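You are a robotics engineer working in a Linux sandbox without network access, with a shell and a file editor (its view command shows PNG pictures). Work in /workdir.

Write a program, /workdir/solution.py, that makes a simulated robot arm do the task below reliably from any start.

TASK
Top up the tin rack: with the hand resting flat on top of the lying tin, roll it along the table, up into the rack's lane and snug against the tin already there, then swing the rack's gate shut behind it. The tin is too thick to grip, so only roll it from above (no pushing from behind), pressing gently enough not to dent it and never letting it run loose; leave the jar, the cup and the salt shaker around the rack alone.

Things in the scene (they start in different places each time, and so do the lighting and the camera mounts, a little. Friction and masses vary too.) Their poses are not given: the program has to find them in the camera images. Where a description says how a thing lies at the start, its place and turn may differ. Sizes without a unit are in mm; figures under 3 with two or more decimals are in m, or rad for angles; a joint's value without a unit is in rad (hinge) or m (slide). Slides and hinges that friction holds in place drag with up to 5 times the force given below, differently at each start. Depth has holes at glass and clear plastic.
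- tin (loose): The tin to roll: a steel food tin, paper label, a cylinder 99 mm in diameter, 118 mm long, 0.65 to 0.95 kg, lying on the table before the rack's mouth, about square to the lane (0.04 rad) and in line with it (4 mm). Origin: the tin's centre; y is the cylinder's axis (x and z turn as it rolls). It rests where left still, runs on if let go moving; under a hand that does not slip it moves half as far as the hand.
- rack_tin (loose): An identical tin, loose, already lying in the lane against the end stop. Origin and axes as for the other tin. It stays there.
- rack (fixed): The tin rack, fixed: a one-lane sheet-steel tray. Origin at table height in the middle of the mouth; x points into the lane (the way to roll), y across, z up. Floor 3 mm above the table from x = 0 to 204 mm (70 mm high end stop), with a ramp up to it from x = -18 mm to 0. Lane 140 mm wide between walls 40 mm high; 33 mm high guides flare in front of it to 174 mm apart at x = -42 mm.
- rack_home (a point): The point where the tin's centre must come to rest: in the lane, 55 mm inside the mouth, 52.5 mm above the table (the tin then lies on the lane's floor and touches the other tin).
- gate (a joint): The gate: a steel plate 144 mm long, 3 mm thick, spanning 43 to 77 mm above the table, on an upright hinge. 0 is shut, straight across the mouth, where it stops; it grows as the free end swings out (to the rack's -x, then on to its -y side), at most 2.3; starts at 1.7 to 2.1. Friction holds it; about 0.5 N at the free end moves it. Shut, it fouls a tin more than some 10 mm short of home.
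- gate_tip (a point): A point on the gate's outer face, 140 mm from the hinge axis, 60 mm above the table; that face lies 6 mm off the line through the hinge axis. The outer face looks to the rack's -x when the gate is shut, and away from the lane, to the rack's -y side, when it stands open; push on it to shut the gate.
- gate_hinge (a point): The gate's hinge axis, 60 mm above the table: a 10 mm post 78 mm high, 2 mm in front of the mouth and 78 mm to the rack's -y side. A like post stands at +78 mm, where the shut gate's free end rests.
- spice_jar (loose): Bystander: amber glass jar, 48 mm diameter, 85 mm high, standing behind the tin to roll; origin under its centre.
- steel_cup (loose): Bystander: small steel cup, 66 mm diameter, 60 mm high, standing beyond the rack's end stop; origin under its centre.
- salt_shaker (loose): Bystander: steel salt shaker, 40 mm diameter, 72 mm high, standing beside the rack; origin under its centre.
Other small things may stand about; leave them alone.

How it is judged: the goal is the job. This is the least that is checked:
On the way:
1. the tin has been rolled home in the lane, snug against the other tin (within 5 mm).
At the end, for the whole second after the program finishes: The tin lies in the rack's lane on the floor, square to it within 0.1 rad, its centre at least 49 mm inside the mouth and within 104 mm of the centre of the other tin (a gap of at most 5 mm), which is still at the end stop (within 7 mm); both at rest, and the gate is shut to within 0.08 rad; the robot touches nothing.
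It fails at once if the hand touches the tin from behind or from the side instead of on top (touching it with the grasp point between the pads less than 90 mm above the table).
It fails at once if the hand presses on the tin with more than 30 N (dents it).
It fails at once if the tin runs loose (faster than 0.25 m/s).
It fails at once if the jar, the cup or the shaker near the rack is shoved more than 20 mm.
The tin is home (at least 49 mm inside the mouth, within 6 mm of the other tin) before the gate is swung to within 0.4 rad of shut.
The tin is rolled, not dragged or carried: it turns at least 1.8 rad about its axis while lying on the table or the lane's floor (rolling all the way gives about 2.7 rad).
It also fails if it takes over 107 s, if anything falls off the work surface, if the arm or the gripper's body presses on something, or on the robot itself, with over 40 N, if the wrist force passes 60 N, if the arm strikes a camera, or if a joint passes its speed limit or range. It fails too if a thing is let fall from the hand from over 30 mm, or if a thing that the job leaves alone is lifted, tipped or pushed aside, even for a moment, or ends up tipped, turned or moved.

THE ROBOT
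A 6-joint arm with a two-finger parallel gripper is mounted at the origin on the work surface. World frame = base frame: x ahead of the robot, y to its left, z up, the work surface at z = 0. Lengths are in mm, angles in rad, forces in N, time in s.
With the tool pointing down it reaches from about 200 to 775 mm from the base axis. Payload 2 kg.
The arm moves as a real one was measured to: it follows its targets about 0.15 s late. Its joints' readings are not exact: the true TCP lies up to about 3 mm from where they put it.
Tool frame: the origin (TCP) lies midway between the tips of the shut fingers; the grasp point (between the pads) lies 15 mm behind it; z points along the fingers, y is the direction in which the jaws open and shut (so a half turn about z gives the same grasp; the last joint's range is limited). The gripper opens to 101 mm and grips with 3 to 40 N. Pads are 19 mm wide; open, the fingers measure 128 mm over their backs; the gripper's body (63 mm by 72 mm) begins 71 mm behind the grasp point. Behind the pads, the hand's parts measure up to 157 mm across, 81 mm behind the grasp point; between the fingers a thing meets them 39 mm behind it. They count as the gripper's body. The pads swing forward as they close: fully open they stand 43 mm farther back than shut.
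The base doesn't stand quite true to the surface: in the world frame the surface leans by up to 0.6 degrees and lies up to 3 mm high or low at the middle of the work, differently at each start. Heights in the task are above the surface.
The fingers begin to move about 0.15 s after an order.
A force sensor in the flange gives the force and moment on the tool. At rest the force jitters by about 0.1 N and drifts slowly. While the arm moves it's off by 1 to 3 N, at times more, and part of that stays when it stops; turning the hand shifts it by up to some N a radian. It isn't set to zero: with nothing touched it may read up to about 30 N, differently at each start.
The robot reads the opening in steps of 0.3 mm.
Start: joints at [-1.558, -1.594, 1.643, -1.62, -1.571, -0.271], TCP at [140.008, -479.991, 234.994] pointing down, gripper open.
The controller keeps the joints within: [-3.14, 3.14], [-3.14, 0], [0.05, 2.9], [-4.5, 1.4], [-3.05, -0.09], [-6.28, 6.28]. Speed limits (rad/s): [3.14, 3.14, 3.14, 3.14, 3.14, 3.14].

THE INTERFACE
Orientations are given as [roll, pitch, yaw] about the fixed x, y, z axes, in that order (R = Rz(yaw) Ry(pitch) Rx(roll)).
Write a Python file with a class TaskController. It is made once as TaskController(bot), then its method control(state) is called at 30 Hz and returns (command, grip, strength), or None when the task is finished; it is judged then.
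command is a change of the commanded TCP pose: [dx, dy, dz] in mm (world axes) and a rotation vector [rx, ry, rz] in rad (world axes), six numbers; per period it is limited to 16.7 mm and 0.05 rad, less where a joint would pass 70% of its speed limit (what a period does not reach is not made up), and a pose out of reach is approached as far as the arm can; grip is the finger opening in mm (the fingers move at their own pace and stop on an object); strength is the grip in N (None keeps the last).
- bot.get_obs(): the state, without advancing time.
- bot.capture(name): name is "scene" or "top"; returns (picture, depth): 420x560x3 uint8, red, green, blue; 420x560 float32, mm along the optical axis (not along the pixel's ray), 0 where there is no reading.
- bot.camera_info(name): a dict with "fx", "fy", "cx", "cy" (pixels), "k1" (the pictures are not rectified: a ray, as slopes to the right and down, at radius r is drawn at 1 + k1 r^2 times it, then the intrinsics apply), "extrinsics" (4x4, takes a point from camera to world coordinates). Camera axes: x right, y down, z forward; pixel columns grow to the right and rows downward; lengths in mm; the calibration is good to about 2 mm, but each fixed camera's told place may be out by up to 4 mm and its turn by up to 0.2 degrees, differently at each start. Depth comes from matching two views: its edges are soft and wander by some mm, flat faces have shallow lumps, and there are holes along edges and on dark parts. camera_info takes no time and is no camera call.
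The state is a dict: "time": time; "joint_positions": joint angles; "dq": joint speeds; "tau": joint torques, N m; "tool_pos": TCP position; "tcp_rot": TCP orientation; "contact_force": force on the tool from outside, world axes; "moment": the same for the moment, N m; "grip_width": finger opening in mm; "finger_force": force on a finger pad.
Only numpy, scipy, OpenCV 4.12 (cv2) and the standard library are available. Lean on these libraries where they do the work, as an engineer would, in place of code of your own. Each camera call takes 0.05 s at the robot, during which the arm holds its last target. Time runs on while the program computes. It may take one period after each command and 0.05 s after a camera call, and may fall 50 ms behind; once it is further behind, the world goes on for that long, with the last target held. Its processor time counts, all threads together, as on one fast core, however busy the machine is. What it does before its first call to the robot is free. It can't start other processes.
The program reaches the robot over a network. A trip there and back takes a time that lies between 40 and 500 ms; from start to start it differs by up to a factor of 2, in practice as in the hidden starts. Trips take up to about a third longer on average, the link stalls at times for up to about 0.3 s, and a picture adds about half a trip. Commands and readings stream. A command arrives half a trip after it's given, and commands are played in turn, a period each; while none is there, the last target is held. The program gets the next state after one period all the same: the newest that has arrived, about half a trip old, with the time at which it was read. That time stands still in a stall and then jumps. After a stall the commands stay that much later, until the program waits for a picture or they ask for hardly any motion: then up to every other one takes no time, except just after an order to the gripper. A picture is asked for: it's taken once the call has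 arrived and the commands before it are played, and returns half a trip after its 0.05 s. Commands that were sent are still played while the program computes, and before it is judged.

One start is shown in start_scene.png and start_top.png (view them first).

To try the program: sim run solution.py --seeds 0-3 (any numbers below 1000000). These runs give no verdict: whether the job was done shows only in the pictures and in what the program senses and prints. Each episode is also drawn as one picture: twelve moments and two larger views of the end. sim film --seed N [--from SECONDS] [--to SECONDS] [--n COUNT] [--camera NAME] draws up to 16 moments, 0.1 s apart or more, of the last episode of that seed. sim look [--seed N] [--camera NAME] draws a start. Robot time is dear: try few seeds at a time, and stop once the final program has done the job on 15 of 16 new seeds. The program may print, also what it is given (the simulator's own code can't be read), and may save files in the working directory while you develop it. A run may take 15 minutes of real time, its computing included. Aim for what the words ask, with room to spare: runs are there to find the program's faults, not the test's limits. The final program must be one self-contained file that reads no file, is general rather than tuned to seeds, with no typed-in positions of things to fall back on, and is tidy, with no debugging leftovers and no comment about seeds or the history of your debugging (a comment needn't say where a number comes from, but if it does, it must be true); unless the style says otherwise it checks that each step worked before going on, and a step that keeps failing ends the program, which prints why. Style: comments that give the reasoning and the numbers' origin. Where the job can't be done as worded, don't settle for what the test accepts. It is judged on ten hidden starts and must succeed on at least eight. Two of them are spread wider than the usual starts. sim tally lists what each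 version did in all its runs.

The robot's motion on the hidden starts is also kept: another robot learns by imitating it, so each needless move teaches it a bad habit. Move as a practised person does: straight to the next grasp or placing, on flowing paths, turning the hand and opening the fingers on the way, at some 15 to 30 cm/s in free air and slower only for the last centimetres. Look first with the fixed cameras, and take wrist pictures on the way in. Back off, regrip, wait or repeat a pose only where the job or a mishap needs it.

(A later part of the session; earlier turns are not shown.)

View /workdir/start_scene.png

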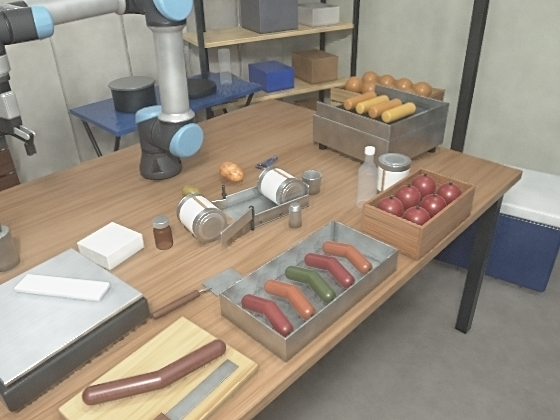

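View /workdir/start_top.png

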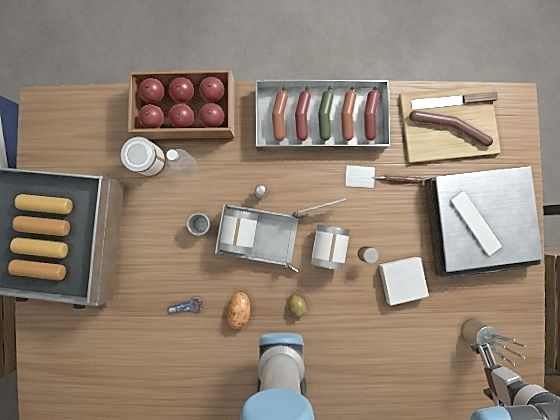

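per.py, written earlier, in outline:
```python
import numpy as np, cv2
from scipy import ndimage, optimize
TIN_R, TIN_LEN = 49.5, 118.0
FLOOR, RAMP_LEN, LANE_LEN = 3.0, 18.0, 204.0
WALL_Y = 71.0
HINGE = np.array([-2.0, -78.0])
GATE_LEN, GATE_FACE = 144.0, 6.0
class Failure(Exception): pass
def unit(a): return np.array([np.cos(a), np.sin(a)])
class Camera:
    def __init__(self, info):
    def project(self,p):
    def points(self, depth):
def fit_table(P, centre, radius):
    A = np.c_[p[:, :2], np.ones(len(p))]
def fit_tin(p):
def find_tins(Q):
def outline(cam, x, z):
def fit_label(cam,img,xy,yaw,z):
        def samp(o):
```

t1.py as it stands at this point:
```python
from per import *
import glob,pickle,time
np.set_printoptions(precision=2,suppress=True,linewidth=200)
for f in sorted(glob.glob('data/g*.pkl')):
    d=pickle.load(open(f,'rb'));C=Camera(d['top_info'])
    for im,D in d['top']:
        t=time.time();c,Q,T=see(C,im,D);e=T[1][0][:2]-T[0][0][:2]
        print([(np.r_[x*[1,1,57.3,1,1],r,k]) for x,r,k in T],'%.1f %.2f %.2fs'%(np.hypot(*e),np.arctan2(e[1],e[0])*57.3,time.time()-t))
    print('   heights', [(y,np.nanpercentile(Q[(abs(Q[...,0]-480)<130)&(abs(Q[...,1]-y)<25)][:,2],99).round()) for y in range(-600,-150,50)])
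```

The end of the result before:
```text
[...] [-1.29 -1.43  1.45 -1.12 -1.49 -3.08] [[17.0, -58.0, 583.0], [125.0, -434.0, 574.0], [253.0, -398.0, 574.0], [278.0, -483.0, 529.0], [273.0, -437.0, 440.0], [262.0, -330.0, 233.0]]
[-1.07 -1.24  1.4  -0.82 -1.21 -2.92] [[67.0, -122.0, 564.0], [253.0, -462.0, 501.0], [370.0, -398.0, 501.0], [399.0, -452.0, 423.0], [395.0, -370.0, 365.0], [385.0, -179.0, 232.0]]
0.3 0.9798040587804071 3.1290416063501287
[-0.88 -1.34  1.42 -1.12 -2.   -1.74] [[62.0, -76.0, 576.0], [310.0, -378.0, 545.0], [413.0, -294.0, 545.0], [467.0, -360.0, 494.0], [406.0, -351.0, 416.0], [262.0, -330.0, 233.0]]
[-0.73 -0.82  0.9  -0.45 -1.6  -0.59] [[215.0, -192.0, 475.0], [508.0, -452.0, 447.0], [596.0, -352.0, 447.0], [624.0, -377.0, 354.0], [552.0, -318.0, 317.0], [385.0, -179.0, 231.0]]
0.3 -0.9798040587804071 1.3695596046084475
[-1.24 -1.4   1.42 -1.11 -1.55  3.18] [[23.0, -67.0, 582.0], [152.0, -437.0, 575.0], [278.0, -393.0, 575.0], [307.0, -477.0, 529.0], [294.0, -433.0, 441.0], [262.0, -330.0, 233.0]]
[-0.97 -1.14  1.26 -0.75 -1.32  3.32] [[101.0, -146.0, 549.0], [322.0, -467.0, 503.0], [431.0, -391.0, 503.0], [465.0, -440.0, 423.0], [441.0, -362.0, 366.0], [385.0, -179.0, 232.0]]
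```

```bash
cd /workdir; sim run exp1.py --seeds 2; cat > plot.py <<'E'
import numpy as np,cv2
def plot(panels,fn,W=1500,H=230):
    out=[]
    for name,x,ys in panels:
        im=np.full((H,W,3),255,np.uint8);x=np.asarray(x);lo=min(np.min(y) for y in ys);hi=max(np.max(y) for y in ys)+1e-6
        X=lambda v:(60+(v-x.min())/(np.ptp(x)+1e-9)*(W-70));Y=lambda v:(H-18-(v-lo)/(hi-lo)*(H-30))
        def ticks(a,b,n):
            st=10**np.floor(np.log10((b-a)/n));st*=min(k for k in (1,2,5,10) if (b-a)/(st*k)<=n);return np.arange(np.ceil(a/st)*st,b,st)
        for v in ticks(lo,hi,8): cv2.line(im,(60,int(Y(v))),(W,int(Y(v))),(220,)*3);cv2.putText(im,'%g'%round(v,4),(2,int(Y(v))+4),0,.4,(0,0,0))
        for v in ticks(x.min(),x.max(),25): cv2.line(im,(int(X(v)),0),(int(X(v)),H-15),(220,)*3);cv2.putText(im,'%g'%round(v,3),(int(X(v))-8,H-3),0,.4,(0,0,0))
        for y,c in zip(ys,[(0,0,220),(0,150,0),(220,0,0),(0,0,0),(200,0,200),(0,160,200)]): cv2.polylines(im,[np.c_[X(x),Y(np.asarray(y))].astype(np.int32)],False,c,1,cv2.LINE_AA)
        cv2.putText(im,name,(70,14),0,.5,(0,0,0));out.append(im)
    cv2.imwrite(fn,np.vstack(out))
E
cat > a1.py <<'E'
from plot import *;import pickle
log,(C,u,n,t,m),f0,pics=pickle.load(open('exp1.pkl','rb'))
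log=[l for l in log if l[0]!='a'];T=np.array([l[1]['time'] for l in log]);F=np.array([l[1]['contact_force'] for l in log])-f0;M=np.array([l[1]['moment'] for l in log]);M-=M[30];v=np.cross(n,u)
P=np.array([l[1]['tool_pos'] for l in log])-C;Pc=np.array([l[2] for l in log])-C
s=(P@u-(60.5*m+8*t)@u)/(1+t@u);H=(P-s[:,None]*u)@m;sc=(Pc@u-(60.5*m+8*t)@u)/(1+t@u);Hc=(Pc-sc[:,None]*u)@m
plot([('F u v n',T,[F@u,F@v,F@n]),('M u v n',T,[M@u,M@v,M@n]),('H meas,cmd',T,[np.minimum(H,64),np.minimum(Hc,64)]),('sigma',T,[s+8])],'p.png',H=280)
E
python3 a1.py
```

View /workdir/p.png

```text
seed 2: ran (51.07 s, 0.23 s of it while the program computed)
  peaks (forces smoothed over 0.04 s; joint_speed as a share of its limit): {'wrist_N': 22.9, 'joint_speed': 0.14}
  printed:
    [476.5112583 -31.6212358  47.7417254] [480.64061728 -15.13394707 106.35654428] [[-0.03566996 -0.96851317  0.24639377]
     [-0.14589892  0.24895584  0.95746253]
     [-0.98865624 -0.00179593 -0.15018527]]
    8.495586963410231 [ 5.68434189e-14  5.32907052e-15 -3.00000000e-01]
    0.3 5.019678237725817
    -0.3 8.798284388348101
    -0.2 11.37850375393099
    0.2 8.494450574455925
seed 2 drawn, picture: /workdir/pics/film_9_2.png
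1 run
```

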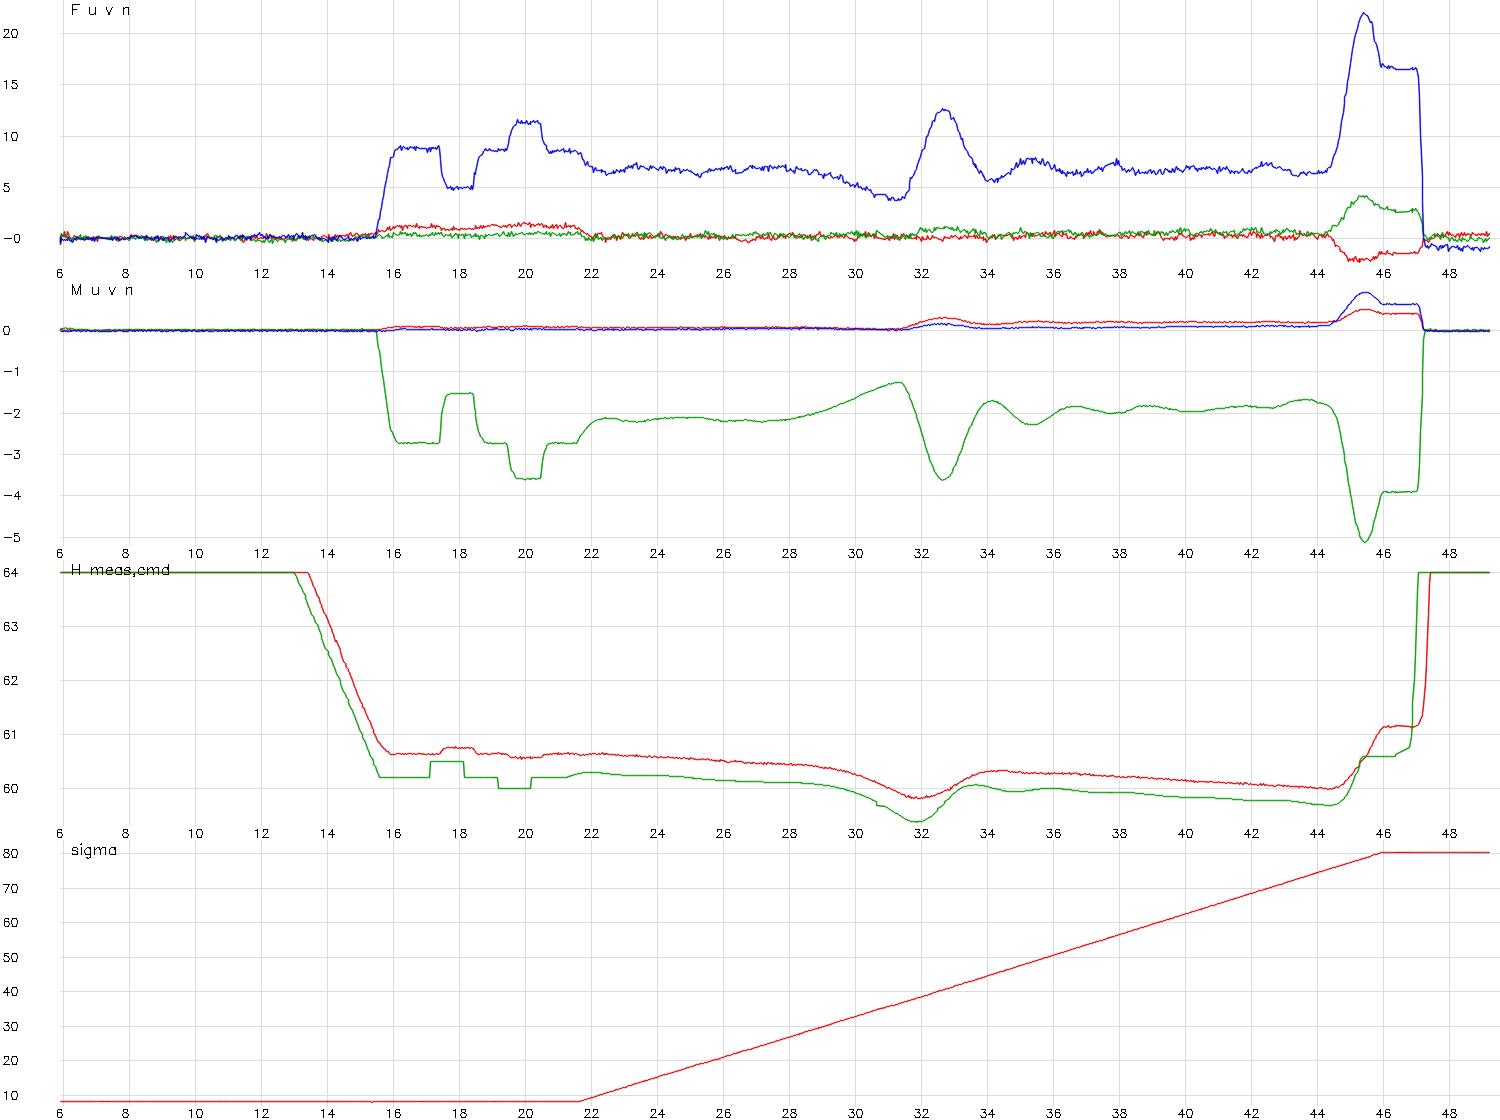

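```bash
cd /workdir; cat > a2.py <<'E'
from per import *;from plot import *;import pickle
from scipy.spatial.transform import Rotation as Ro
log,(C,u,n,t,m),f0,pics=pickle.load(open('exp1.pkl','rb'));v=np.cross(n,u)
rows=[]
for st,(im,D),I in pics:
    cam=Camera(I);X,Y=np.meshgrid(np.arange(-140,100,.4),np.arange(80,-80,-.4))
    uv=cam.project(st['tool_pos']+11*m+X[...,None]*t+Y[...,None]*v).astype(np.float32)
    o=cv2.remap(im[...,::-1],uv[...,0],uv[...,1],cv2.INTER_CUBIC);cv2.drawMarker(o,(350,200),(0,0,255),0,10);rows.append(o)
    print(o[185:215,325:380:2,2].mean(0).round())
cv2.imwrite('o.png',np.hstack(rows))
L=[l for l in log if l[0]=='roll'];M0=np.mean([l[1]['moment'] for l in log if l[0]=='tare'][-8:],0)
F=np.array([l[1]['contact_force'] for l in L])-f0;M=np.array([l[1]['moment'] for l in L])-M0;P=np.array([l[1]['tool_pos'] for l in L])-C
s=(P@u-(60.5*m+8*t)@u)/(1+t@u);H=(P-s[:,None]*u)@m;sg=s+8;Fm=-(M@v)/(.333-sg/1000)
for a in range(8,80,2):
    k=abs(sg-a)<1;print(a,'%.2f %.2f %.2f lever %.0f'%((H+Fm/33+.011*sg)[k].mean(),Fm[k].mean(),(F@n)[k].mean(),-1000*(M@v)[k].mean()/(F@n)[k].mean()+a))
E
python3 a2.py
```

View /workdir/o.png

View /workdir/pics/film_9_2.png

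```text
[100. 105. 116. 127. 134. 132. 123. 106.  87.  70.  65.  67.  84. 116.
 155. 188. 207. 214. 211. 205. 200. 198. 197. 195. 193. 191. 191. 190.]
[ 99.  99.  97.  91.  85.  79.  77.  76.  74.  70.  72.  72.  80.  98.
 121. 143. 153. 158. 156. 151. 147. 144. 143. 143. 143. 142. 142. 143.]
[ 96.  90.  83.  79.  78.  79.  80.  79.  75.  69.  71.  73.  85. 104.
 125. 142. 151. 155. 153. 149. 145. 143. 142. 142. 142. 142. 142. 143.]
8 60.98 8.06 8.18 lever 328
10 60.96 6.77 6.65 lever 339
12 60.96 6.78 6.68 lever 338
14 60.96 6.89 6.98 lever 329
16 60.96 6.73 6.74 lever 333
18 60.96 6.71 6.52 lever 342
20 60.96 6.91 6.63 lever 346
22 60.96 7.06 6.68 lever 351
24 60.95 7.12 6.90 lever 343
26 60.96 7.11 6.97 lever 339
28 60.96 6.85 6.63 lever 343
30 60.92 6.40 6.26 lever 340
32 60.84 5.76 5.55 lever 345
34 60.69 4.97 4.59 lever 357
36 60.49 4.36 3.89 lever 369
38 60.48 7.03 6.83 lever 341
40 60.70 11.72 11.85 lever 330
42 60.88 10.39 10.30 lever 336
44 60.98 6.59 6.43 lever 340
46 61.03 6.47 6.10 lever 350
48 61.06 7.84 7.50 lever 346
50 61.06 7.55 7.18 lever 347
52 61.06 6.68 6.43 lever 344
54 61.06 6.90 6.58 lever 347
56 61.06 7.24 7.14 lever 337
58 61.06 6.86 6.53 lever 347
60 61.06 6.82 6.53 lever 345
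62 61.06 7.17 6.72 lever 351
64 61.06 7.27 6.90 lever 347
66 61.05 7.06 6.71 lever 347
68 61.05 6.98 6.61 lever 348
70 61.05 7.13 7.12 lever 333
72 61.04 6.73 6.53 lever 341
74 61.04 6.59 6.42 lever 340
76 61.12 8.48 8.73 lever 325
78 61.70 17.11 18.83 lever 310
```

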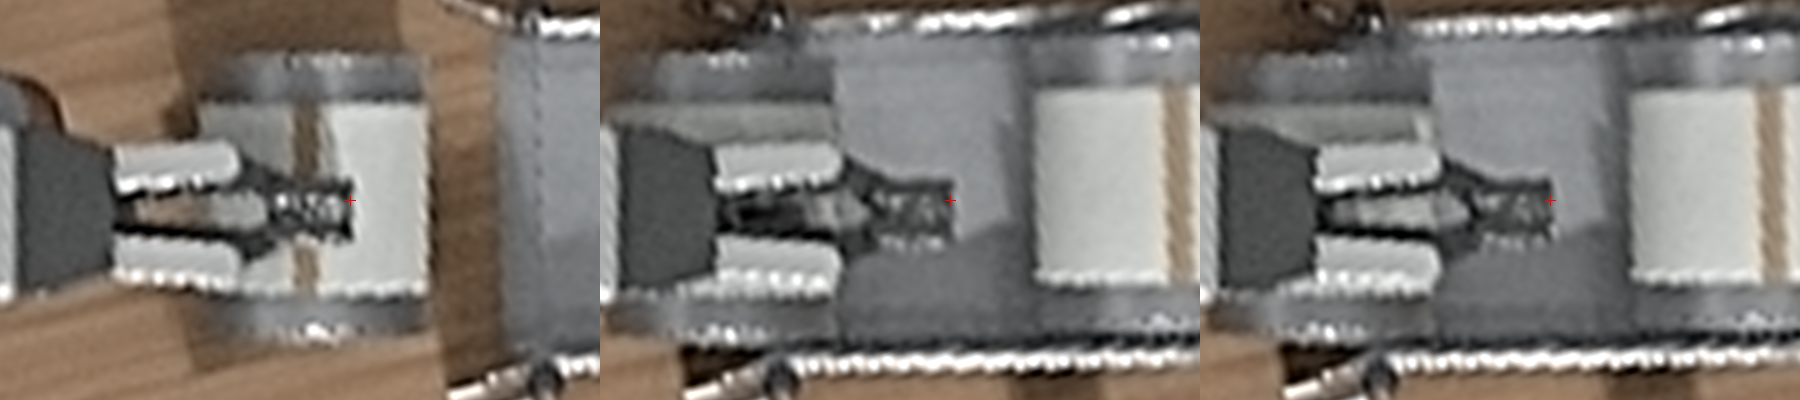

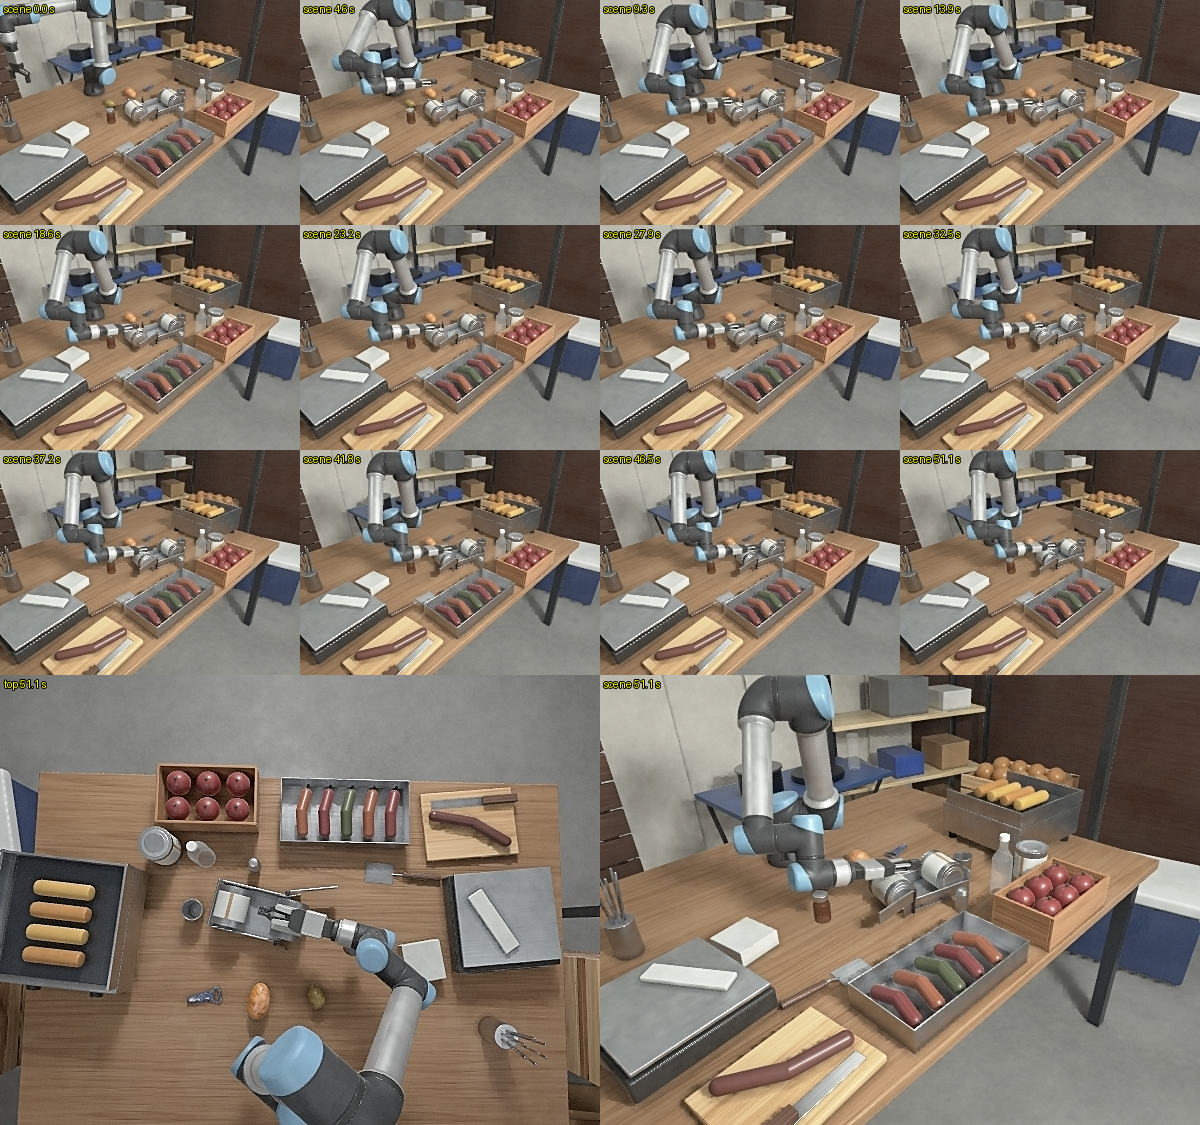

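```bash
cd /workdir; cat > a3.py <<'E'
from per import *;import pickle
from scipy.spatial.transform import Rotation as Ro
def prof(cam,im,st,h,ss,w,up):
    R=Ro.from_euler('xyz',st['tcp_rot']).as_matrix();m=R[:,0]*np.sign(R[2,0]);Y,S=np.meshgrid(np.arange(-w,w+.1,1.),ss)
    uv=cam.project(st['tool_pos']+(h+up)*m-S[...,None]*R[:,2]+Y[...,None]*R[:,1]);return ndimage.map_coordinates(im.min(2).astype(float),[uv[...,1],uv[...,0]],order=1).mean(1)
st,caps,sc,I,_=pickle.load(open('hand.pkl','rb'))[0]
A=[(Camera(I),caps[0][0],st,4)]+[(Camera(I),im,st,0) for st,(im,D),I in pickle.load(open('exp1.pkl','rb'))[3]]
for cam,im,st,up in A:
    print(prof(cam,im,st,11,np.arange(-8,8),8,up).round());print(prof(cam,im,st,16,np.arange(124,150),20,up).round());print()
E
python3 a3.py
```

```text
[154. 153. 153. 151. 149. 148. 147. 149. 156. 156. 113.  76.  77.  83.
  94.  92.]
[ 86.  85.  86.  85.  85.  86.  86.  83.  79.  67.  62. 129. 197. 208.
 204. 203. 200. 195. 195. 195. 195. 195. 195. 195. 194. 194.]

[195. 197. 199. 202. 205. 202. 179. 144. 104.  80.  73.  84.  99. 113.
 120. 120.]
[ 75.  74.  73.  71.  68.  64.  60.  58.  65.  83. 112. 141. 163. 173.
 173. 172. 171. 170. 168. 167. 165. 165. 164. 164. 164. 163.]

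[144. 145. 147. 149. 151. 147. 133. 111.  90.  77.  74.  76.  78.  78.
  83.  89.]
[ 74.  74.  73.  71.  67.  61.  56.  54.  62.  85. 118. 149. 166. 170.
 170. 171. 172. 171. 169. 168. 167. 166. 165. 165. 164. 165.]

[143. 144. 145. 147. 148. 146. 135. 114.  91.  76.  72.  75.  79.  81.
  80.  82.]
[ 75.  75.  74.  72.  68.  62.  56.  52.  60.  84. 118. 149. 167. 171.
 171. 171. 172. 171. 169. 167. 166. 166. 166. 166. 166. 166.]
```

```bash
cd /workdir; cat > solution.py <<'E'
"""Roll a tin into its rack under the flat of the hand, then shut the rack's gate.

The shut fingers are laid on their side on top of the tin, pointing down the lane. The
tin travels along them as far as it travels over the table, and they are flat for only
70 mm, so the way is covered in a few strokes, none of which ends on the ramp. The gate
is then swung shut with the fingertips. Units: mm, rad, N, s.
"""
from collections import namedtuple

import cv2
import numpy as np
from scipy import interpolate, ndimage, optimize
from scipy.spatial.transform import Rotation

DT = 1 / 30
X, Y, Z = np.eye(3)

# Tin, rack and gate, from the task. Places are in the rack's frame.
TIN_R, TIN_LEN = 49.5, 118.0
FLOOR, RAMP_LEN = 3.0, 18.0
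RACK_TIN_X = 204.0 - TIN_R
HOME_X = RACK_TIN_X - 2 * TIN_R
HINGE = np.array([-2.0, -78.0, 0.0])
GATE_FACE, GATE_TOP = 6.0, 77.0
# The paper label's half length and radius as they measure in the top picture.
LABEL_HALF, LABEL_R = 39.3, 48.8

# The hand, measured with the top camera and by rolling a tin along it. "Along" is the
# distance behind the TCP.
FINGER_HALF = 11.0            # half thickness of pads and finger links
PAD_END, LINK_START = 29.0, 46.0   # between these the tin sinks into a gap, by 0.7 mm
SHELL_START, SHELL_HALF = 134.3, 18.0   # the body's light shell: front edge, half thickness
SENSOR_ALONG = 340.0          # lever of the reported moment for a load at the TCP
# What hangs out behind the fingers (body, flange, wrist): along from, to, half width, and
# depth below the tool axis. The wrist's figures are generous.
HAND_BOXES = ((92, 217, 40, 18), (217, 400, 45, 42), (285, 380, 45, 50))
# Measured on the tin: N per mm of commanded, and of reported, travel into it.
K_COMMAND, K_REPORTED = 13.0, 33.0

# Rolling. The ramp needs about 2 N of drive, which 10 N of pressure gives at any friction
# above 0.2. It leaves 0.8 mm to losing the tin and 1.5 mm to denting it.
PRESS = 10.0
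FIRST_TOUCH = -1.0            # where along the fingers a stroke begins
STROKE = 70.0                 # the body's first step meets the tin at 75 along
ROLL_SPEED, ROLL_ACCEL = 25.0, 70.0    # of the tin; the hand goes twice as fast
# The tin bears on the ramp while its centre is between -22 and 0; stop well off that.
BEFORE_RAMP, AFTER_RAMP = -30.0, 7.0
OVERRUN = 2.5                 # aimed past home, to cover the error of the picture
SNUG = 3.5                    # largest measured gap that is accepted (5 are allowed)

# Shutting the gate: fingers 60 degrees down, their tips at the plate's mid height.
GATE_PITCH, GATE_TCP_Z, GATE_RADIUS = 1.05, 55.0, 105.0

AIR_SPEED, AIR_ACCEL, TURN_SPEED = 270.0, 600.0, 0.9
TRIES = 3

Tin = namedtuple("Tin", "xy yaw")    # its centre, and the heading in which it rolls


class Failure(Exception):
    """A step that cannot be completed."""


def heading(yaw):
    return np.array([np.cos(yaw), np.sin(yaw), 0.0])


def rise(x):
    """How far the rack lifts a tin whose centre is at x: up the ramp, round its crest."""
    slope = np.arctan2(FLOOR, RAMP_LEN)
    if x > -TIN_R * np.sin(slope):
        return FLOOR - TIN_R + np.sqrt(TIN_R ** 2 - min(x, 0.0) ** 2)
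    return max(0.0, (x + RAMP_LEN) * np.tan(slope) + TIN_R / np.cos(slope) - TIN_R)


def standoff(along):
    """Distance of the tin's centre from the tool axis when it lies at `along`."""
    off_flat = max(-along, min(along - PAD_END, LINK_START - along), 0.0)
    return FINGER_HALF + np.sqrt(TIN_R ** 2 - off_flat ** 2)


def hand_axes(yaw, pitch):
    """Tool axes, as columns, with the jaws level and the fingers `pitch` below `yaw`."""
    return Rotation.from_euler("ZY", [yaw, np.pi / 2 + pitch]).as_matrix()


def bezier(*points):
    return interpolate.BPoly(np.array(points)[:, None], [0, 1])(np.linspace(0, 1, 200))


def stroke_ends(x):
    """Where the tin is let go on its way from x to home."""
    ends = [HOME_X]
    if x < AFTER_RAMP - 3:
        # The last stroke stays short, or the fingertips would reach the other tin.
        ends.insert(0, max(AFTER_RAMP, HOME_X - (HOME_X - x) / 3))
        count = int(np.ceil((ends[0] - x) / STROKE))
        ends[:0] = np.minimum(np.linspace(x, ends[0], count + 1)[1:-1], BEFORE_RAMP)
    return ends


# ---------------------------------------------------------------------------- seeing

class Frame:
    """An origin and axes (columns) in the world."""

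    def __init__(self, origin, axes):
        self.origin, self.axes = origin, axes

    def to_world(self, p):
        return self.origin + p @ self.axes.T

    def from_world(self, p):
        return (p - self.origin) @ self.axes


class Camera:
    def __init__(self, info):
        pose = np.asarray(info["extrinsics"])
        self.frame = Frame(pose[:3, 3], pose[:3, :3])
        self.matrix = np.array([[info["fx"], 0, info["cx"]], [0, info["fy"], info["cy"]], [0, 0, 1]])
        self.distortion = np.array([info["k1"], 0, 0, 0])
        pixels = np.dstack(np.meshgrid(np.arange(560.0), np.arange(420.0)))
        slopes = cv2.undistortPoints(pixels.reshape(-1, 1, 2), self.matrix, self.distortion)
        self.rays = np.dstack([slopes.reshape(420, 560, 2), np.ones((420, 560))]) @ pose[:3, :3].T

    def points(self, depth):
        """World point of each pixel. Holes land at the camera, far above everything."""
        return self.frame.origin + self.rays * cv2.medianBlur(depth, 3)[..., None]

    def sample(self, image, points):
        """Values of a one-channel image where the world points are drawn."""
        p = self.frame.from_world(points)
        slopes = p[..., :2] / p[..., 2:]
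        slopes = slopes * (1 + self.distortion[0] * (slopes ** 2).sum(-1, keepdims=True))
        uv = slopes * np.diag(self.matrix)[:2] + self.matrix[:2, 2]
        return ndimage.map_coordinates(image, [uv[..., 1], uv[..., 0]], order=1, output=float)


def whiteness(picture):
    """The weakest colour channel: high on paper, low on wood, steel and the stripe."""
    return cv2.min(cv2.min(picture[..., 0], picture[..., 1]), picture[..., 2])


def edge_position(offsets, contrast):
    """Sub-pixel place of the contrast's peak, along the last axis."""
    weight = np.clip(contrast - 0.6 * contrast.max(-1, keepdims=True), 0, None) + 1e-9
    return weight @ offsets / weight.sum(-1)


def fit_table(points):
    """A frame lying in the work surface, fitted within the arm's reach."""
    p = points[::3, ::3].reshape(-1, 3)
    p = p[(np.hypot(p[:, 0], p[:, 1]) < 775) & (abs(p[:, 2]) < 25)]
    basis = np.c_[p[:, :2], np.ones(len(p))]
    plane = np.array([0, 0, np.median(p[:, 2])])
    for tolerance in (8, 5, 3, 3):
        on = abs(basis @ plane - p[:, 2]) < tolerance
        plane = np.linalg.lstsq(basis[on], p[on, 2], rcond=None)[0]
    return Frame(plane[2] * Z, Rotation.from_rotvec([plane[1], -plane[0], 0]).as_matrix())


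def find_tins(points):
    """Centres of the blobs that are shaped like the top of a lying tin."""
    high = ((points[..., 2] > 78) & (points[..., 2] < 115)).astype(np.uint8)
    _, labels, stats, _ = cv2.connectedComponentsWithStats(
        cv2.morphologyEx(high, cv2.MORPH_OPEN, np.ones((3, 3))), connectivity=4)
    found = []
    for label in np.flatnonzero((stats[:, 4] > 500) & (stats[:, 4] < 2500)):
        p = points[labels == label]
        centre, size, angle = cv2.minAreaRect(p[:, :2].astype(np.float32))
        # Above 78 mm a lying tin is about 80 mm wide.
        if not (65 < min(size) < 105 and 100 < max(size) < 140):
            continue
        across = heading(np.radians(angle + 90 * (size[0] > size[1])))
        radius = np.hypot((p[:, :2] - centre) @ across[:2], p[:, 2] - TIN_R)
        if np.median(abs(radius - TIN_R)) < 4.5:
            found.append(Tin(np.array(centre), np.arctan2(across[1], across[0])))
    return found


def fit_label(camera, white, frame, guess, height, sides):
    """Refine a tin's pose in `frame` on its label's outline; depth edges wander too much.

    `sides` names the silhouettes to use: -1 the rear one, +1 the front one.
    """
    eye = frame.from_world(camera.frame.origin)

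    def outline(pose):
        centre, ahead, axis = np.r_[pose[:2], height], heading(pose[2]), heading(pose[2] + np.pi / 2)
        sight = eye - centre
        view = np.arctan2(sight @ ahead, sight[2])
        graze = np.arccos(TIN_R / np.hypot(sight @ ahead, sight[2]))
        points, normals = [], []
        for side in sides:
            normal = np.sin(view + side * graze) * ahead + np.cos(view + side * graze) * Z
            points.append(centre + LABEL_R * normal + np.outer(np.linspace(-32, 32, 22), axis))
            normals.append(np.tile(normal, (22, 1)))
        arc = view + np.linspace(-1, 1, 22)
        rim = centre + TIN_R * (np.outer(np.sin(arc), ahead) + np.outer(np.cos(arc), Z))
        for end in (-1, 1):
            points.append(rim + end * LABEL_HALF * axis)
            normals.append(np.tile(end * axis, (22, 1)))
        return np.vstack(points), np.vstack(normals)

    pose = np.r_[guess.xy, guess.yaw]
    for reach in (8, 4):
        points, normals = outline(pose)
        offsets = np.arange(-reach, reach + 0.01, 0.25)
        inside, outside = (
            camera.sample(white, frame.to_world(points[:, None] + normals[:, None] * o[:, None]))
            for o in (offsets - 2, offsets + 2))
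        edges = points + normals * edge_position(offsets, inside - outside)[:, None]
        seen = (inside - outside).max(1) > 12
        if min(seen[:-44].mean(), seen[-44:].mean()) < 0.3:
            return guess
        pose = optimize.least_squares(
            lambda x: ((outline(x)[0] - edges) * normals).sum(1)[seen], pose,
            loss="cauchy", f_scale=0.7, x_scale=[1, 1, 0.02], xtol=1e-5, ftol=1e-4).x
    return Tin(pose[:2], pose[2])


def find_gate(points):
    """The gate's angle from points in the rack's frame, or None if no plate is seen."""
    p = points[(points[..., 2] > 40) & (points[..., 2] < 90)] - HINGE
    radius = np.hypot(p[:, 0], p[:, 1])
    p = p[(radius > 40) & (radius < 140)]
    angles = np.arange(0.3, 2.35, 0.01)
    along = p[:, :2] @ np.array([-np.sin(angles), np.cos(angles)])
    # The plate's middle lies 1.5 mm inside its outer face.
    off = p[:, :2] @ np.array([-np.cos(angles), -np.sin(angles)]) - (GATE_FACE - 1.5)
    # A plate has points on its line and none beside it, which tells it from a tin.
    score = ((along > 0) * (np.exp(-(off / 4) ** 2) - (abs(abs(off) - 12) < 3))).sum(0)
    return angles[score.argmax()] if score.max() > 8 else None


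def find_rack(camera, white, table, points):
    """The rack's frame and the loose tin's pose in it, or None.

    Both tins lie in line with the lane, one at its end stop. The gate tells which.
    """
    tins = find_tins(table.from_world(points))
    for loose, racked in ((a, b) for a in tins for b in tins):
        line = racked.xy - loose.xy
        yaw = np.arctan2(line[1], line[0])
        askew = max(abs(np.sin(tin.yaw - yaw)) for tin in (loose, racked))
        if not 190 < np.hypot(*line) < 380 or askew > 0.3:
            continue
        turn = Rotation.from_rotvec(yaw * Z).as_matrix()
        rough = Frame(table.to_world(np.r_[racked.xy, 0] - RACK_TIN_X * heading(yaw)), table.axes @ turn)
        if (find_gate(rough.from_world(points[110:-110] if False else points)) or 0) < 1.4:
            continue
        loose = Tin(np.array([RACK_TIN_X - np.hypot(*line), 0]), 0.0)
        loose = fit_label(camera, white, rough, loose, TIN_R, (-1, 1))
        # The end stop confuses the racked tin's front silhouette.
        racked = Tin(np.array([RACK_TIN_X, 0]), 0.0)
        racked = fit_label(camera, white, rough, racked, TIN_R + FLOOR, (-1,))
        line = racked.xy - loose.xy
        yaw = (np.arctan2(line[1], line[0]) + racked.yaw) / 2
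        rack = Frame(rough.to_world(np.r_[racked.xy, 0] - RACK_TIN_X * heading(yaw)),
                     rough.axes @ Rotation.from_rotvec(yaw * Z).as_matrix())
        return rack, Tin(rack.from_world(rough.to_world(np.r_[loose.xy, 0]))[:2], loose.yaw - yaw)
    return None


# ---------------------------------------------------------------------------- acting

class TaskController:
    """Steps are generators that yield one target pose, in the rack's frame, a period."""

    def __init__(self, bot):
        self.bot = bot
        self.camera = Camera(bot.camera_info("top"))
        self.state = bot.get_obs()
        self.sent_pos = np.array(self.state["tool_pos"])
        self.sent_rot = Rotation.from_euler("xyz", self.state["tcp_rot"])
        self.rack = None          # the rack's frame as the camera sees it
        self.shift = np.zeros(3)  # robot's reading less camera's, in the rack's frame
        self.clutter = None       # points that the wrist has to pass over
        self.pos = self.axes = None   # last target
        self.moment_zero = None
        self.steps = self.job()

    def control(self, state):
        self.state = state
        try:
            self.pos, self.axes = next(self.steps)
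        except StopIteration:
            return None
        except Failure as failure:
            print("Gave up:", failure)
            return None
        pos = self.rack.to_world(self.pos + self.shift)
        rot = Rotation.from_matrix(self.rack.axes @ self.axes)
        command = np.r_[pos - self.sent_pos, (rot * self.sent_rot.inv()).as_rotvec()]
        self.sent_pos, self.sent_rot = pos, rot
        return command, 0.0, 20.0     # the fingers shut on the way in and stay shut

    def job(self):
        tin, gate = self.survey()
        for _ in range(TRIES):
            yield from self.roll_home(tin)
            yield from self.go_behind_gate(gate)
            tin = self.locate_tin(tin)
            gap = HOME_X - tin.xy[0]
            if gap < SNUG:
                break
            print(f"The tin lies {gap:.1f} mm short; rolling it on.")
        else:
            raise Failure("the tin would not roll home")
        for _ in range(TRIES):
            if (yield from self.shut_gate(gate)):
                print(f"Done: tin home (gap {gap:.1f} mm), gate shut against its post.")
                return
            gate = find_gate(self.look()[1]) or 0.3
            print(f"The gate's stop was not felt; pushing again from {gate:.2f} rad.")
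            yield from self.go_behind_gate(gate)
        yield from self.glide(bezier(self.pos, self.pos + 60 * Z))
        raise Failure("the gate would not shut")

    # Sensing

    def survey(self):
        """Find the rack; returns the loose tin's pose and the gate's angle."""
        for _ in range(TRIES):
            picture, depth = self.bot.capture("top")
            points = self.camera.points(depth)
            found = find_rack(self.camera, whiteness(picture), fit_table(points), points)
            if found is None:
                continue
            self.rack, tin = found
            points = self.rack.from_world(points)
            gate = find_gate(points)
            if gate is None:
                continue
            x, y, z = np.moveaxis(points, -1, 0)
            self.clutter = points[(z > 60) & (z < 200) & (abs(y) < 80)
                                  & (x < tin.xy[0] - TIN_R - 10) & (x > tin.xy[0] - 420)]
            self.pos = self.rack.from_world(self.sent_pos)
            self.axes = self.rack.axes.T @ self.sent_rot.as_matrix()
            return tin, gate
        raise Failure("could not find the two tins and the gate")

    def look(self):
        """Whiteness, and points in the rack's frame, from a new top picture."""
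        picture, depth = self.bot.capture("top")
        return whiteness(picture), self.rack.from_world(self.camera.points(depth))

    def locate_tin(self, before):
        """The rolled tin's pose, with the hand out of the way."""
        for _ in range(TRIES):
            white, points = self.look()
            x, y, z = np.moveaxis(points, -1, 0)
            # Above 88 mm, and short of the lane's middle, there is nothing but this tin.
            crown = (z > 88) & (z < 110) & (abs(y) < 75) & (x > before.xy[0] - 60) & (x < 104)
            if crown.sum() > 300:
                guess = Tin(np.array([x[crown].mean(), y[crown].mean()]), before.yaw)
                return fit_label(self.camera, white, self.rack, guess, TIN_R + rise(guess.xy[0]), (-1,))
        raise Failure("lost sight of the tin")

    def register_hand(self):
        """Measure, on the hand's light shell, where the camera sees the hovering hand.

        Camera and joint readings may disagree by some 8 mm: too much for placing a 70 mm
        stroke on 75 mm of finger.
        """
        white, points = self.look()
        hand = Frame(self.pos, self.axes)     # x points down through the hand
        p = hand.from_world(points[points[..., 2] > 110])
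        face = p[(abs(p[:, 1]) < 22) & (abs(p[:, 2] + SHELL_START + 32) < 16)
                 & (abs(p[:, 0] + SHELL_HALF) < 12)]
        if len(face) < 50:
            return
        level = np.median(face[:, 0])
        offsets = np.arange(-12, 12.01, 0.25)
        across, along = np.meshgrid(np.arange(-16.0, 17), offsets - SHELL_START)
        # The dark body ahead of the shell is 4 mm lower; the edge is drawn in between.
        grid = np.dstack([np.full_like(along, level + 2), across, along])
        shell, body = (self.camera.sample(white, self.rack.to_world(hand.to_world(grid + o * Z))).mean(1)
                       for o in (-2, 2))
        if (shell - body).max() < 20:
            return
        error = self.axes @ [level + SHELL_HALF, 0, edge_position(offsets, shell - body)]
        self.shift = self.shift - error
        self.pos = self.pos + error

    def reported_pos(self):
        return self.rack.from_world(self.state["tool_pos"]) - self.shift

    def force(self):
        return self.state["contact_force"] @ self.rack.axes

    def load(self, along):
        """Pressure on the tin. On its long lever the moment is far cleaner than the force."""
        moment = (self.state["moment"] - self.moment_zero) @ self.rack.axes @ self.axes[:, 1]
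        return -1000 * moment / (SENSOR_ALONG - along)

    # Moving

    def hold(self, seconds):
        for _ in range(round(seconds / DT)):
            yield self.pos, self.axes

    def glide(self, path, axes=None, speed=AIR_SPEED, accel=AIR_ACCEL, turn_span=(0.0, 1.0)):
        """Follow a path from rest to rest, turning to `axes` over a share of the time."""
        length = np.r_[0, np.cumsum(np.linalg.norm(np.diff(path, axis=0), axis=1))]
        first = self.axes
        turn = Rotation.from_matrix((first if axes is None else axes) @ first.T).as_rotvec()
        ramp = 1.5 * min(speed / accel, np.sqrt(length[-1] / accel))
        duration = max(length[-1] / speed + ramp, 2 * ramp,
                       np.linalg.norm(turn) / TURN_SPEED / np.diff(turn_span)[0])
        count = int(np.ceil(duration / DT))
        share = (np.arange(count) + 0.5) / count
        pace = 1 - np.cos(np.pi * np.minimum(np.minimum(share, 1 - share) * duration / ramp, 1))
        distances = np.cumsum(pace) / pace.sum() * length[-1]
        turned = (1 - np.cos(np.pi * np.interp(share + 0.5 / count, turn_span, (0, 1)))) / 2
        for distance, part in zip(distances, turned):
            yield (np.array([np.interp(distance, length, c) for c in path.T]),
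                   Rotation.from_rotvec(part * turn).as_matrix() @ first)

    # Rolling

    @staticmethod
    def roll_pose(tin, start, x, axes):
        """TCP at which the fingers just touch a tin they have rolled from `start` to x."""
        along = FIRST_TOUCH + x - start
        centre = np.array([x, tin.xy[1] + (x - tin.xy[0]) * np.tan(tin.yaw), TIN_R + rise(x)])
        return centre - standoff(along) * axes[:, 0] + along * axes[:, 2]

    def flattest_hand(self, tin, start, end):
        """The flattest hand whose body and wrist pass 12 mm over the jar and the like.

        At the steepest pitch tried, the grasp point still stays over 96 mm high.
        """
        for pitch in np.arange(0.10, 0.225, 0.01):
            axes = hand_axes(tin.yaw, pitch)
            poses = [self.roll_pose(tin, start, x, axes) for x in np.linspace(start, end, 4)]
            p = np.vstack([Frame(pos, axes).from_world(self.clutter) for pos in poses])
            hits = sum(np.sum((-p[:, 2] > near - 10) & (-p[:, 2] < far + 10)
                              & (abs(p[:, 1]) < width + 10) & (p[:, 0] < depth + 12))
                       for near, far, width, depth in HAND_BOXES)
            if hits < 5:      # a few stray points are depth noise
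                return axes
        raise Failure("no room behind the tin to lay the hand flat")

    def roll_home(self, tin):
        """Roll the tin home stroke by stroke; a mishap ends it early, with the hand still."""
        ends = stroke_ends(tin.xy[0])
        starts = [tin.xy[0]] + ends[:-1]
        hands = [self.flattest_hand(tin, start, end) for start, end in zip(starts, ends)]
        bias = None       # how much higher than modelled the tin is felt
        for start, end, axes in zip(starts, ends, hands):
            touch, up = self.roll_pose(tin, start, start, axes), -axes[:, 0]
            if bias is None:
                yield from self.hover_over(touch, axes)
                yield from self.glide(bezier(self.pos, touch + 3.0 * up))
            else:
                # Straight off the tin first: sliding off would set it rolling.
                lift, land = self.pos, touch + (bias + 1.2) * up
                yield from self.glide(bezier(lift, lift + 5 * up, lift + 11 * up, land + 10 * up,
                                             land + 4 * up, land), axes, accel=400, turn_span=(0.2, 0.8))
            if not (yield from self.land(touch)):
                return
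            bias = yield from self.stroke(tin, start, end)
            if bias is None:
                return

    def hover_over(self, touch, axes):
        """Arc to 12 mm over the tin, then zero the sensor and register the hand there."""
        hover = touch + 12 * Z
        # Leave upwards, clear of whatever stands near, and arrive from straight above.
        high = max(self.pos[2] + 30, hover[2] + 100)
        yield from self.glide(bezier(self.pos, np.r_[self.pos[:2], high], np.r_[hover[:2], high], hover),
                              axes, turn_span=(0.05, 0.85))
        yield from self.hold(0.17)    # the arm's lag
        self.register_hand()
        self.moment_zero = self.bot.get_obs()["moment"]

    def land(self, touch):
        """Lower the fingers until they bear on the tin; False if it is not there.

        The target never leads the reported position by more than 1.2 mm, which caps the
        force near 16 N however late the readings come.
        """
        up = -self.axes[:, 0]
        height = (self.pos - touch) @ up
        deadline = self.state["time"] + 8
        while True:
            reported = (self.reported_pos() - touch) @ up
            if self.load(FIRST_TOUCH) > 3 and reported < height + 1.3:
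                return True
            if reported < -7 or self.state["time"] > deadline:
                return False
            height = min(height, max(height - 6 * DT, reported - 1.2))
            yield touch + height * up, self.axes

    def stroke(self, tin, start, end):
        """Roll the tin from start to end at even pressure; None if it got away.

        The readings come too late to follow the ramp, so the known shapes are fed forward.
        Each reading, paired with the position it was taken at, only tells how far off that
        model the tin is (the bias, which is returned). That is so whatever the delay.
        """
        axes = self.axes
        up, ahead = -axes[:, 0], heading(tin.yaw)
        first = self.roll_pose(tin, start, start, axes)
        height = (self.pos - first) @ up
        goal = end + OVERRUN * (end == HOME_X)
        x, speed, slack = start, 0.0, 0.0
        while x < goal:
            reported = self.reported_pos()
            x_then = start + (reported - first) @ ahead / (1 + axes[:, 2] @ ahead)
            load = self.load(FIRST_TOUCH + x_then - start)
            bias = (reported - self.roll_pose(tin, start, x_then, axes)) @ up + load / K_REPORTED
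            height += 0.2 * (bias - PRESS / K_COMMAND - height)
            slack = slack + DT if load < 1 else 0.0
            if slack > 1.5:
                return None
            # Ease off while the pressure is wrong, and for the last millimetres to the other tin.
            limit = ROLL_SPEED * np.interp(abs(load - PRESS), (6, 10), (1, 0.2))
            limit = min(limit, np.sqrt(1.6 * ROLL_ACCEL * (goal - x)) + 0.3)
            if end == HOME_X:
                limit = min(limit, np.interp(HOME_X - x, (2, 8), (8, ROLL_SPEED)))
            speed += np.clip(limit - speed, -1.5 * ROLL_ACCEL * DT, ROLL_ACCEL * DT)
            x = min(goal, x + speed * DT)
            yield self.roll_pose(tin, start, x, axes) + height * up, axes
        yield from self.hold(0.13)    # the tin must be still before it is let go
        return bias

    # The gate

    @staticmethod
    def gate_pose(angle):
        """TCP at which the fingertips touch the outer face of the gate at this angle."""
        axes = hand_axes(0.0, GATE_PITCH)
        outward = -heading(angle)
        # Corners of the shut pads, 26 mm wide: the part that is below the gate's top.
        corners = np.array([[x, y, z] for x in (-FINGER_HALF, FINGER_HALF)
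                            for y in (-13, 13) for z in (0, -20)]) @ axes.T
        return (HINGE + GATE_RADIUS * heading(angle + np.pi / 2) + GATE_TCP_Z * Z
                + (GATE_FACE - (corners @ outward).min()) * outward)

    def go_behind_gate(self, gate):
        """Lift off, and come down 19 mm (0.18 rad) off the gate's outer face."""
        target = self.gate_pose(gate + 0.18)
        yield from self.glide(
            bezier(self.pos, self.pos + 20 * Z, np.r_[self.pos[:2], 160], np.r_[target[:2], 175],
                   target + 60 * Z, target), hand_axes(0.0, GATE_PITCH), turn_span=(0.12, 0.85))

    def shut_gate(self, gate):
        """Swing the gate round, feel for its stop and lift away; True if the stop was felt."""
        near = 0.035      # 3.7 mm short of the stop: more than the registration's error
        arc = np.array([self.gate_pose(a) for a in np.linspace(gate + 0.18, near, 200)])
        yield from self.glide(ndimage.gaussian_filter1d(arc, 3, axis=0, mode="nearest")
                              if False else arc, speed=150, accel=400)
        shut = self.gate_pose(0.0)
        x, drag, felt = self.pos[0], None, False
        deadline = self.state["time"] + 6
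        while not felt and x < shut[0] + 7 and self.state["time"] < deadline:
            reported = self.reported_pos()[0]
            # The hinge's drag and the sensor's offset are read as the hand slows down.
            if reported < arc[-1, 0] - 0.7 or drag is None:
                drag = self.force()[0]
            felt = drag - self.force()[0] > 4
            x = max(x, min(x + 5 * DT, reported + 1.2))
            yield np.r_[x, self.pos[1:]], self.axes
        yield from self.glide(bezier(self.pos, self.pos - 15 * X, self.pos - 20 * X + 70 * Z))
        return felt and abs(reported - shut[0]) < 6
E
python3 - <<'E'
s=open('/workdir/solution.py').read()
s=s.replace("points[110:-110] if False else points","points").replace("""ndimage.gaussian_filter1d(arc, 3, axis=0, mode="nearest")
                              if False else arc""","arc")
open('/workdir/solution.py','w').write(s)
E
cat > t2.py <<'E'
from solution import *
import glob,pickle,time
np.set_printoptions(precision=3,suppress=True,linewidth=200)
class B:
    def __init__(s,d,i): s.d=d;s.i=i
    def camera_info(s,n): return s.d[n+'_info']
    def get_obs(s): return s.d['obs']
    def capture(s,n): return s.d[n][s.i]
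for f in sorted(glob.glob('data/g*.pkl')):
  for i in (0,1):
    c=TaskController(B(pickle.load(open(f,'rb')),i));t=time.process_time();tin,g=c.survey();t=time.process_time()-t
    e=stroke_ends(tin.xy[0]);s=[tin.xy[0]]+e[:-1]
    print(c.rack.origin,tin.xy,'%.3f g%.2f t%.2f'%(tin.yaw,g,t),c.rack.axes[2],np.array(e),np.array([-np.arcsin(c.flattest_hand(tin,a,b)[2,2]) for a,b in zip(s,e)]))
print(hand_axes(0,.1))
E
python3 t2.py
```

```text
[529.474  47.181   3.191] [-111.978    0.69 ] -0.005 g1.81 t0.12 [0.005 0.008 1.   ] [-52.489   7.     55.5  ] [0.18 0.15 0.14]
[529.456  47.155   3.202] [-111.986    0.657] -0.004 g1.82 t0.10 [0.005 0.008 1.   ] [-52.493   7.     55.5  ] [0.18 0.16 0.14]
[487.844  10.796   5.984] [-84.893   1.03 ] 0.018 g1.77 t0.13 [0.007 0.002 1.   ] [-38.095   8.702  55.5  ] [0.18 0.15 0.14]
[487.882  10.787   6.081] [-84.88    1.049] 0.019 g1.78 t0.11 [0.007 0.002 1.   ] [-38.086   8.707  55.5  ] [0.18 0.16 0.14]
[482.278  73.141  -0.924] [-126.023   -0.696] -0.023 g2.09 t0.09 [ 0.   -0.01  1.  ] [-59.512   7.     55.5  ] [0.18 0.16 0.13]
[482.339  73.073  -0.789] [-125.975   -0.572] -0.024 g2.09 t0.09 [ 0.   -0.01  1.  ] [-59.488   7.     55.5  ] [0.19 0.16 0.14]
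[499.166  63.708  -1.138] [-97.613   0.728] -0.027 g1.87 t0.09 [ 0.008 -0.002  1.   ] [-45.306   7.     55.5  ] [0.18 0.16 0.14]
[499.178  63.751  -0.986] [-97.643   0.646] -0.026 g1.90 t0.11 [ 0.008 -0.003  1.   ] [-45.322   7.     55.5  ] [0.18 0.16 0.14]
[544.036  62.869  -2.835] [-127.378   -1.752] -0.040 g1.82 t0.10 [0.009 0.001 1.   ] [-60.189   7.     55.5  ] [0.17 0.16 0.13]
[544.074  62.856  -2.822] [-127.36    -1.756] -0.039 g1.81 t0.11 [0.009 0.001 1.   ] [-60.18   7.    55.5 ] [0.18 0.16 0.14]
[554.568 152.175  -3.146] [-97.742  -0.881] -0.020 g2.08 t0.09 [-0.004  0.007  1.   ] [-45.371   7.     55.5  ] [0.18 0.16 0.14]
[554.553 152.097  -3.007] [-97.663  -0.89 ] -0.020 g2.08 t0.08 [-0.004  0.006  1.   ] [-45.331   7.     55.5  ] [0.19 0.17 0.15]
[[-0.1    0.     0.995]
 [ 0.     1.     0.   ]
 [-0.995  0.    -0.1  ]]
```

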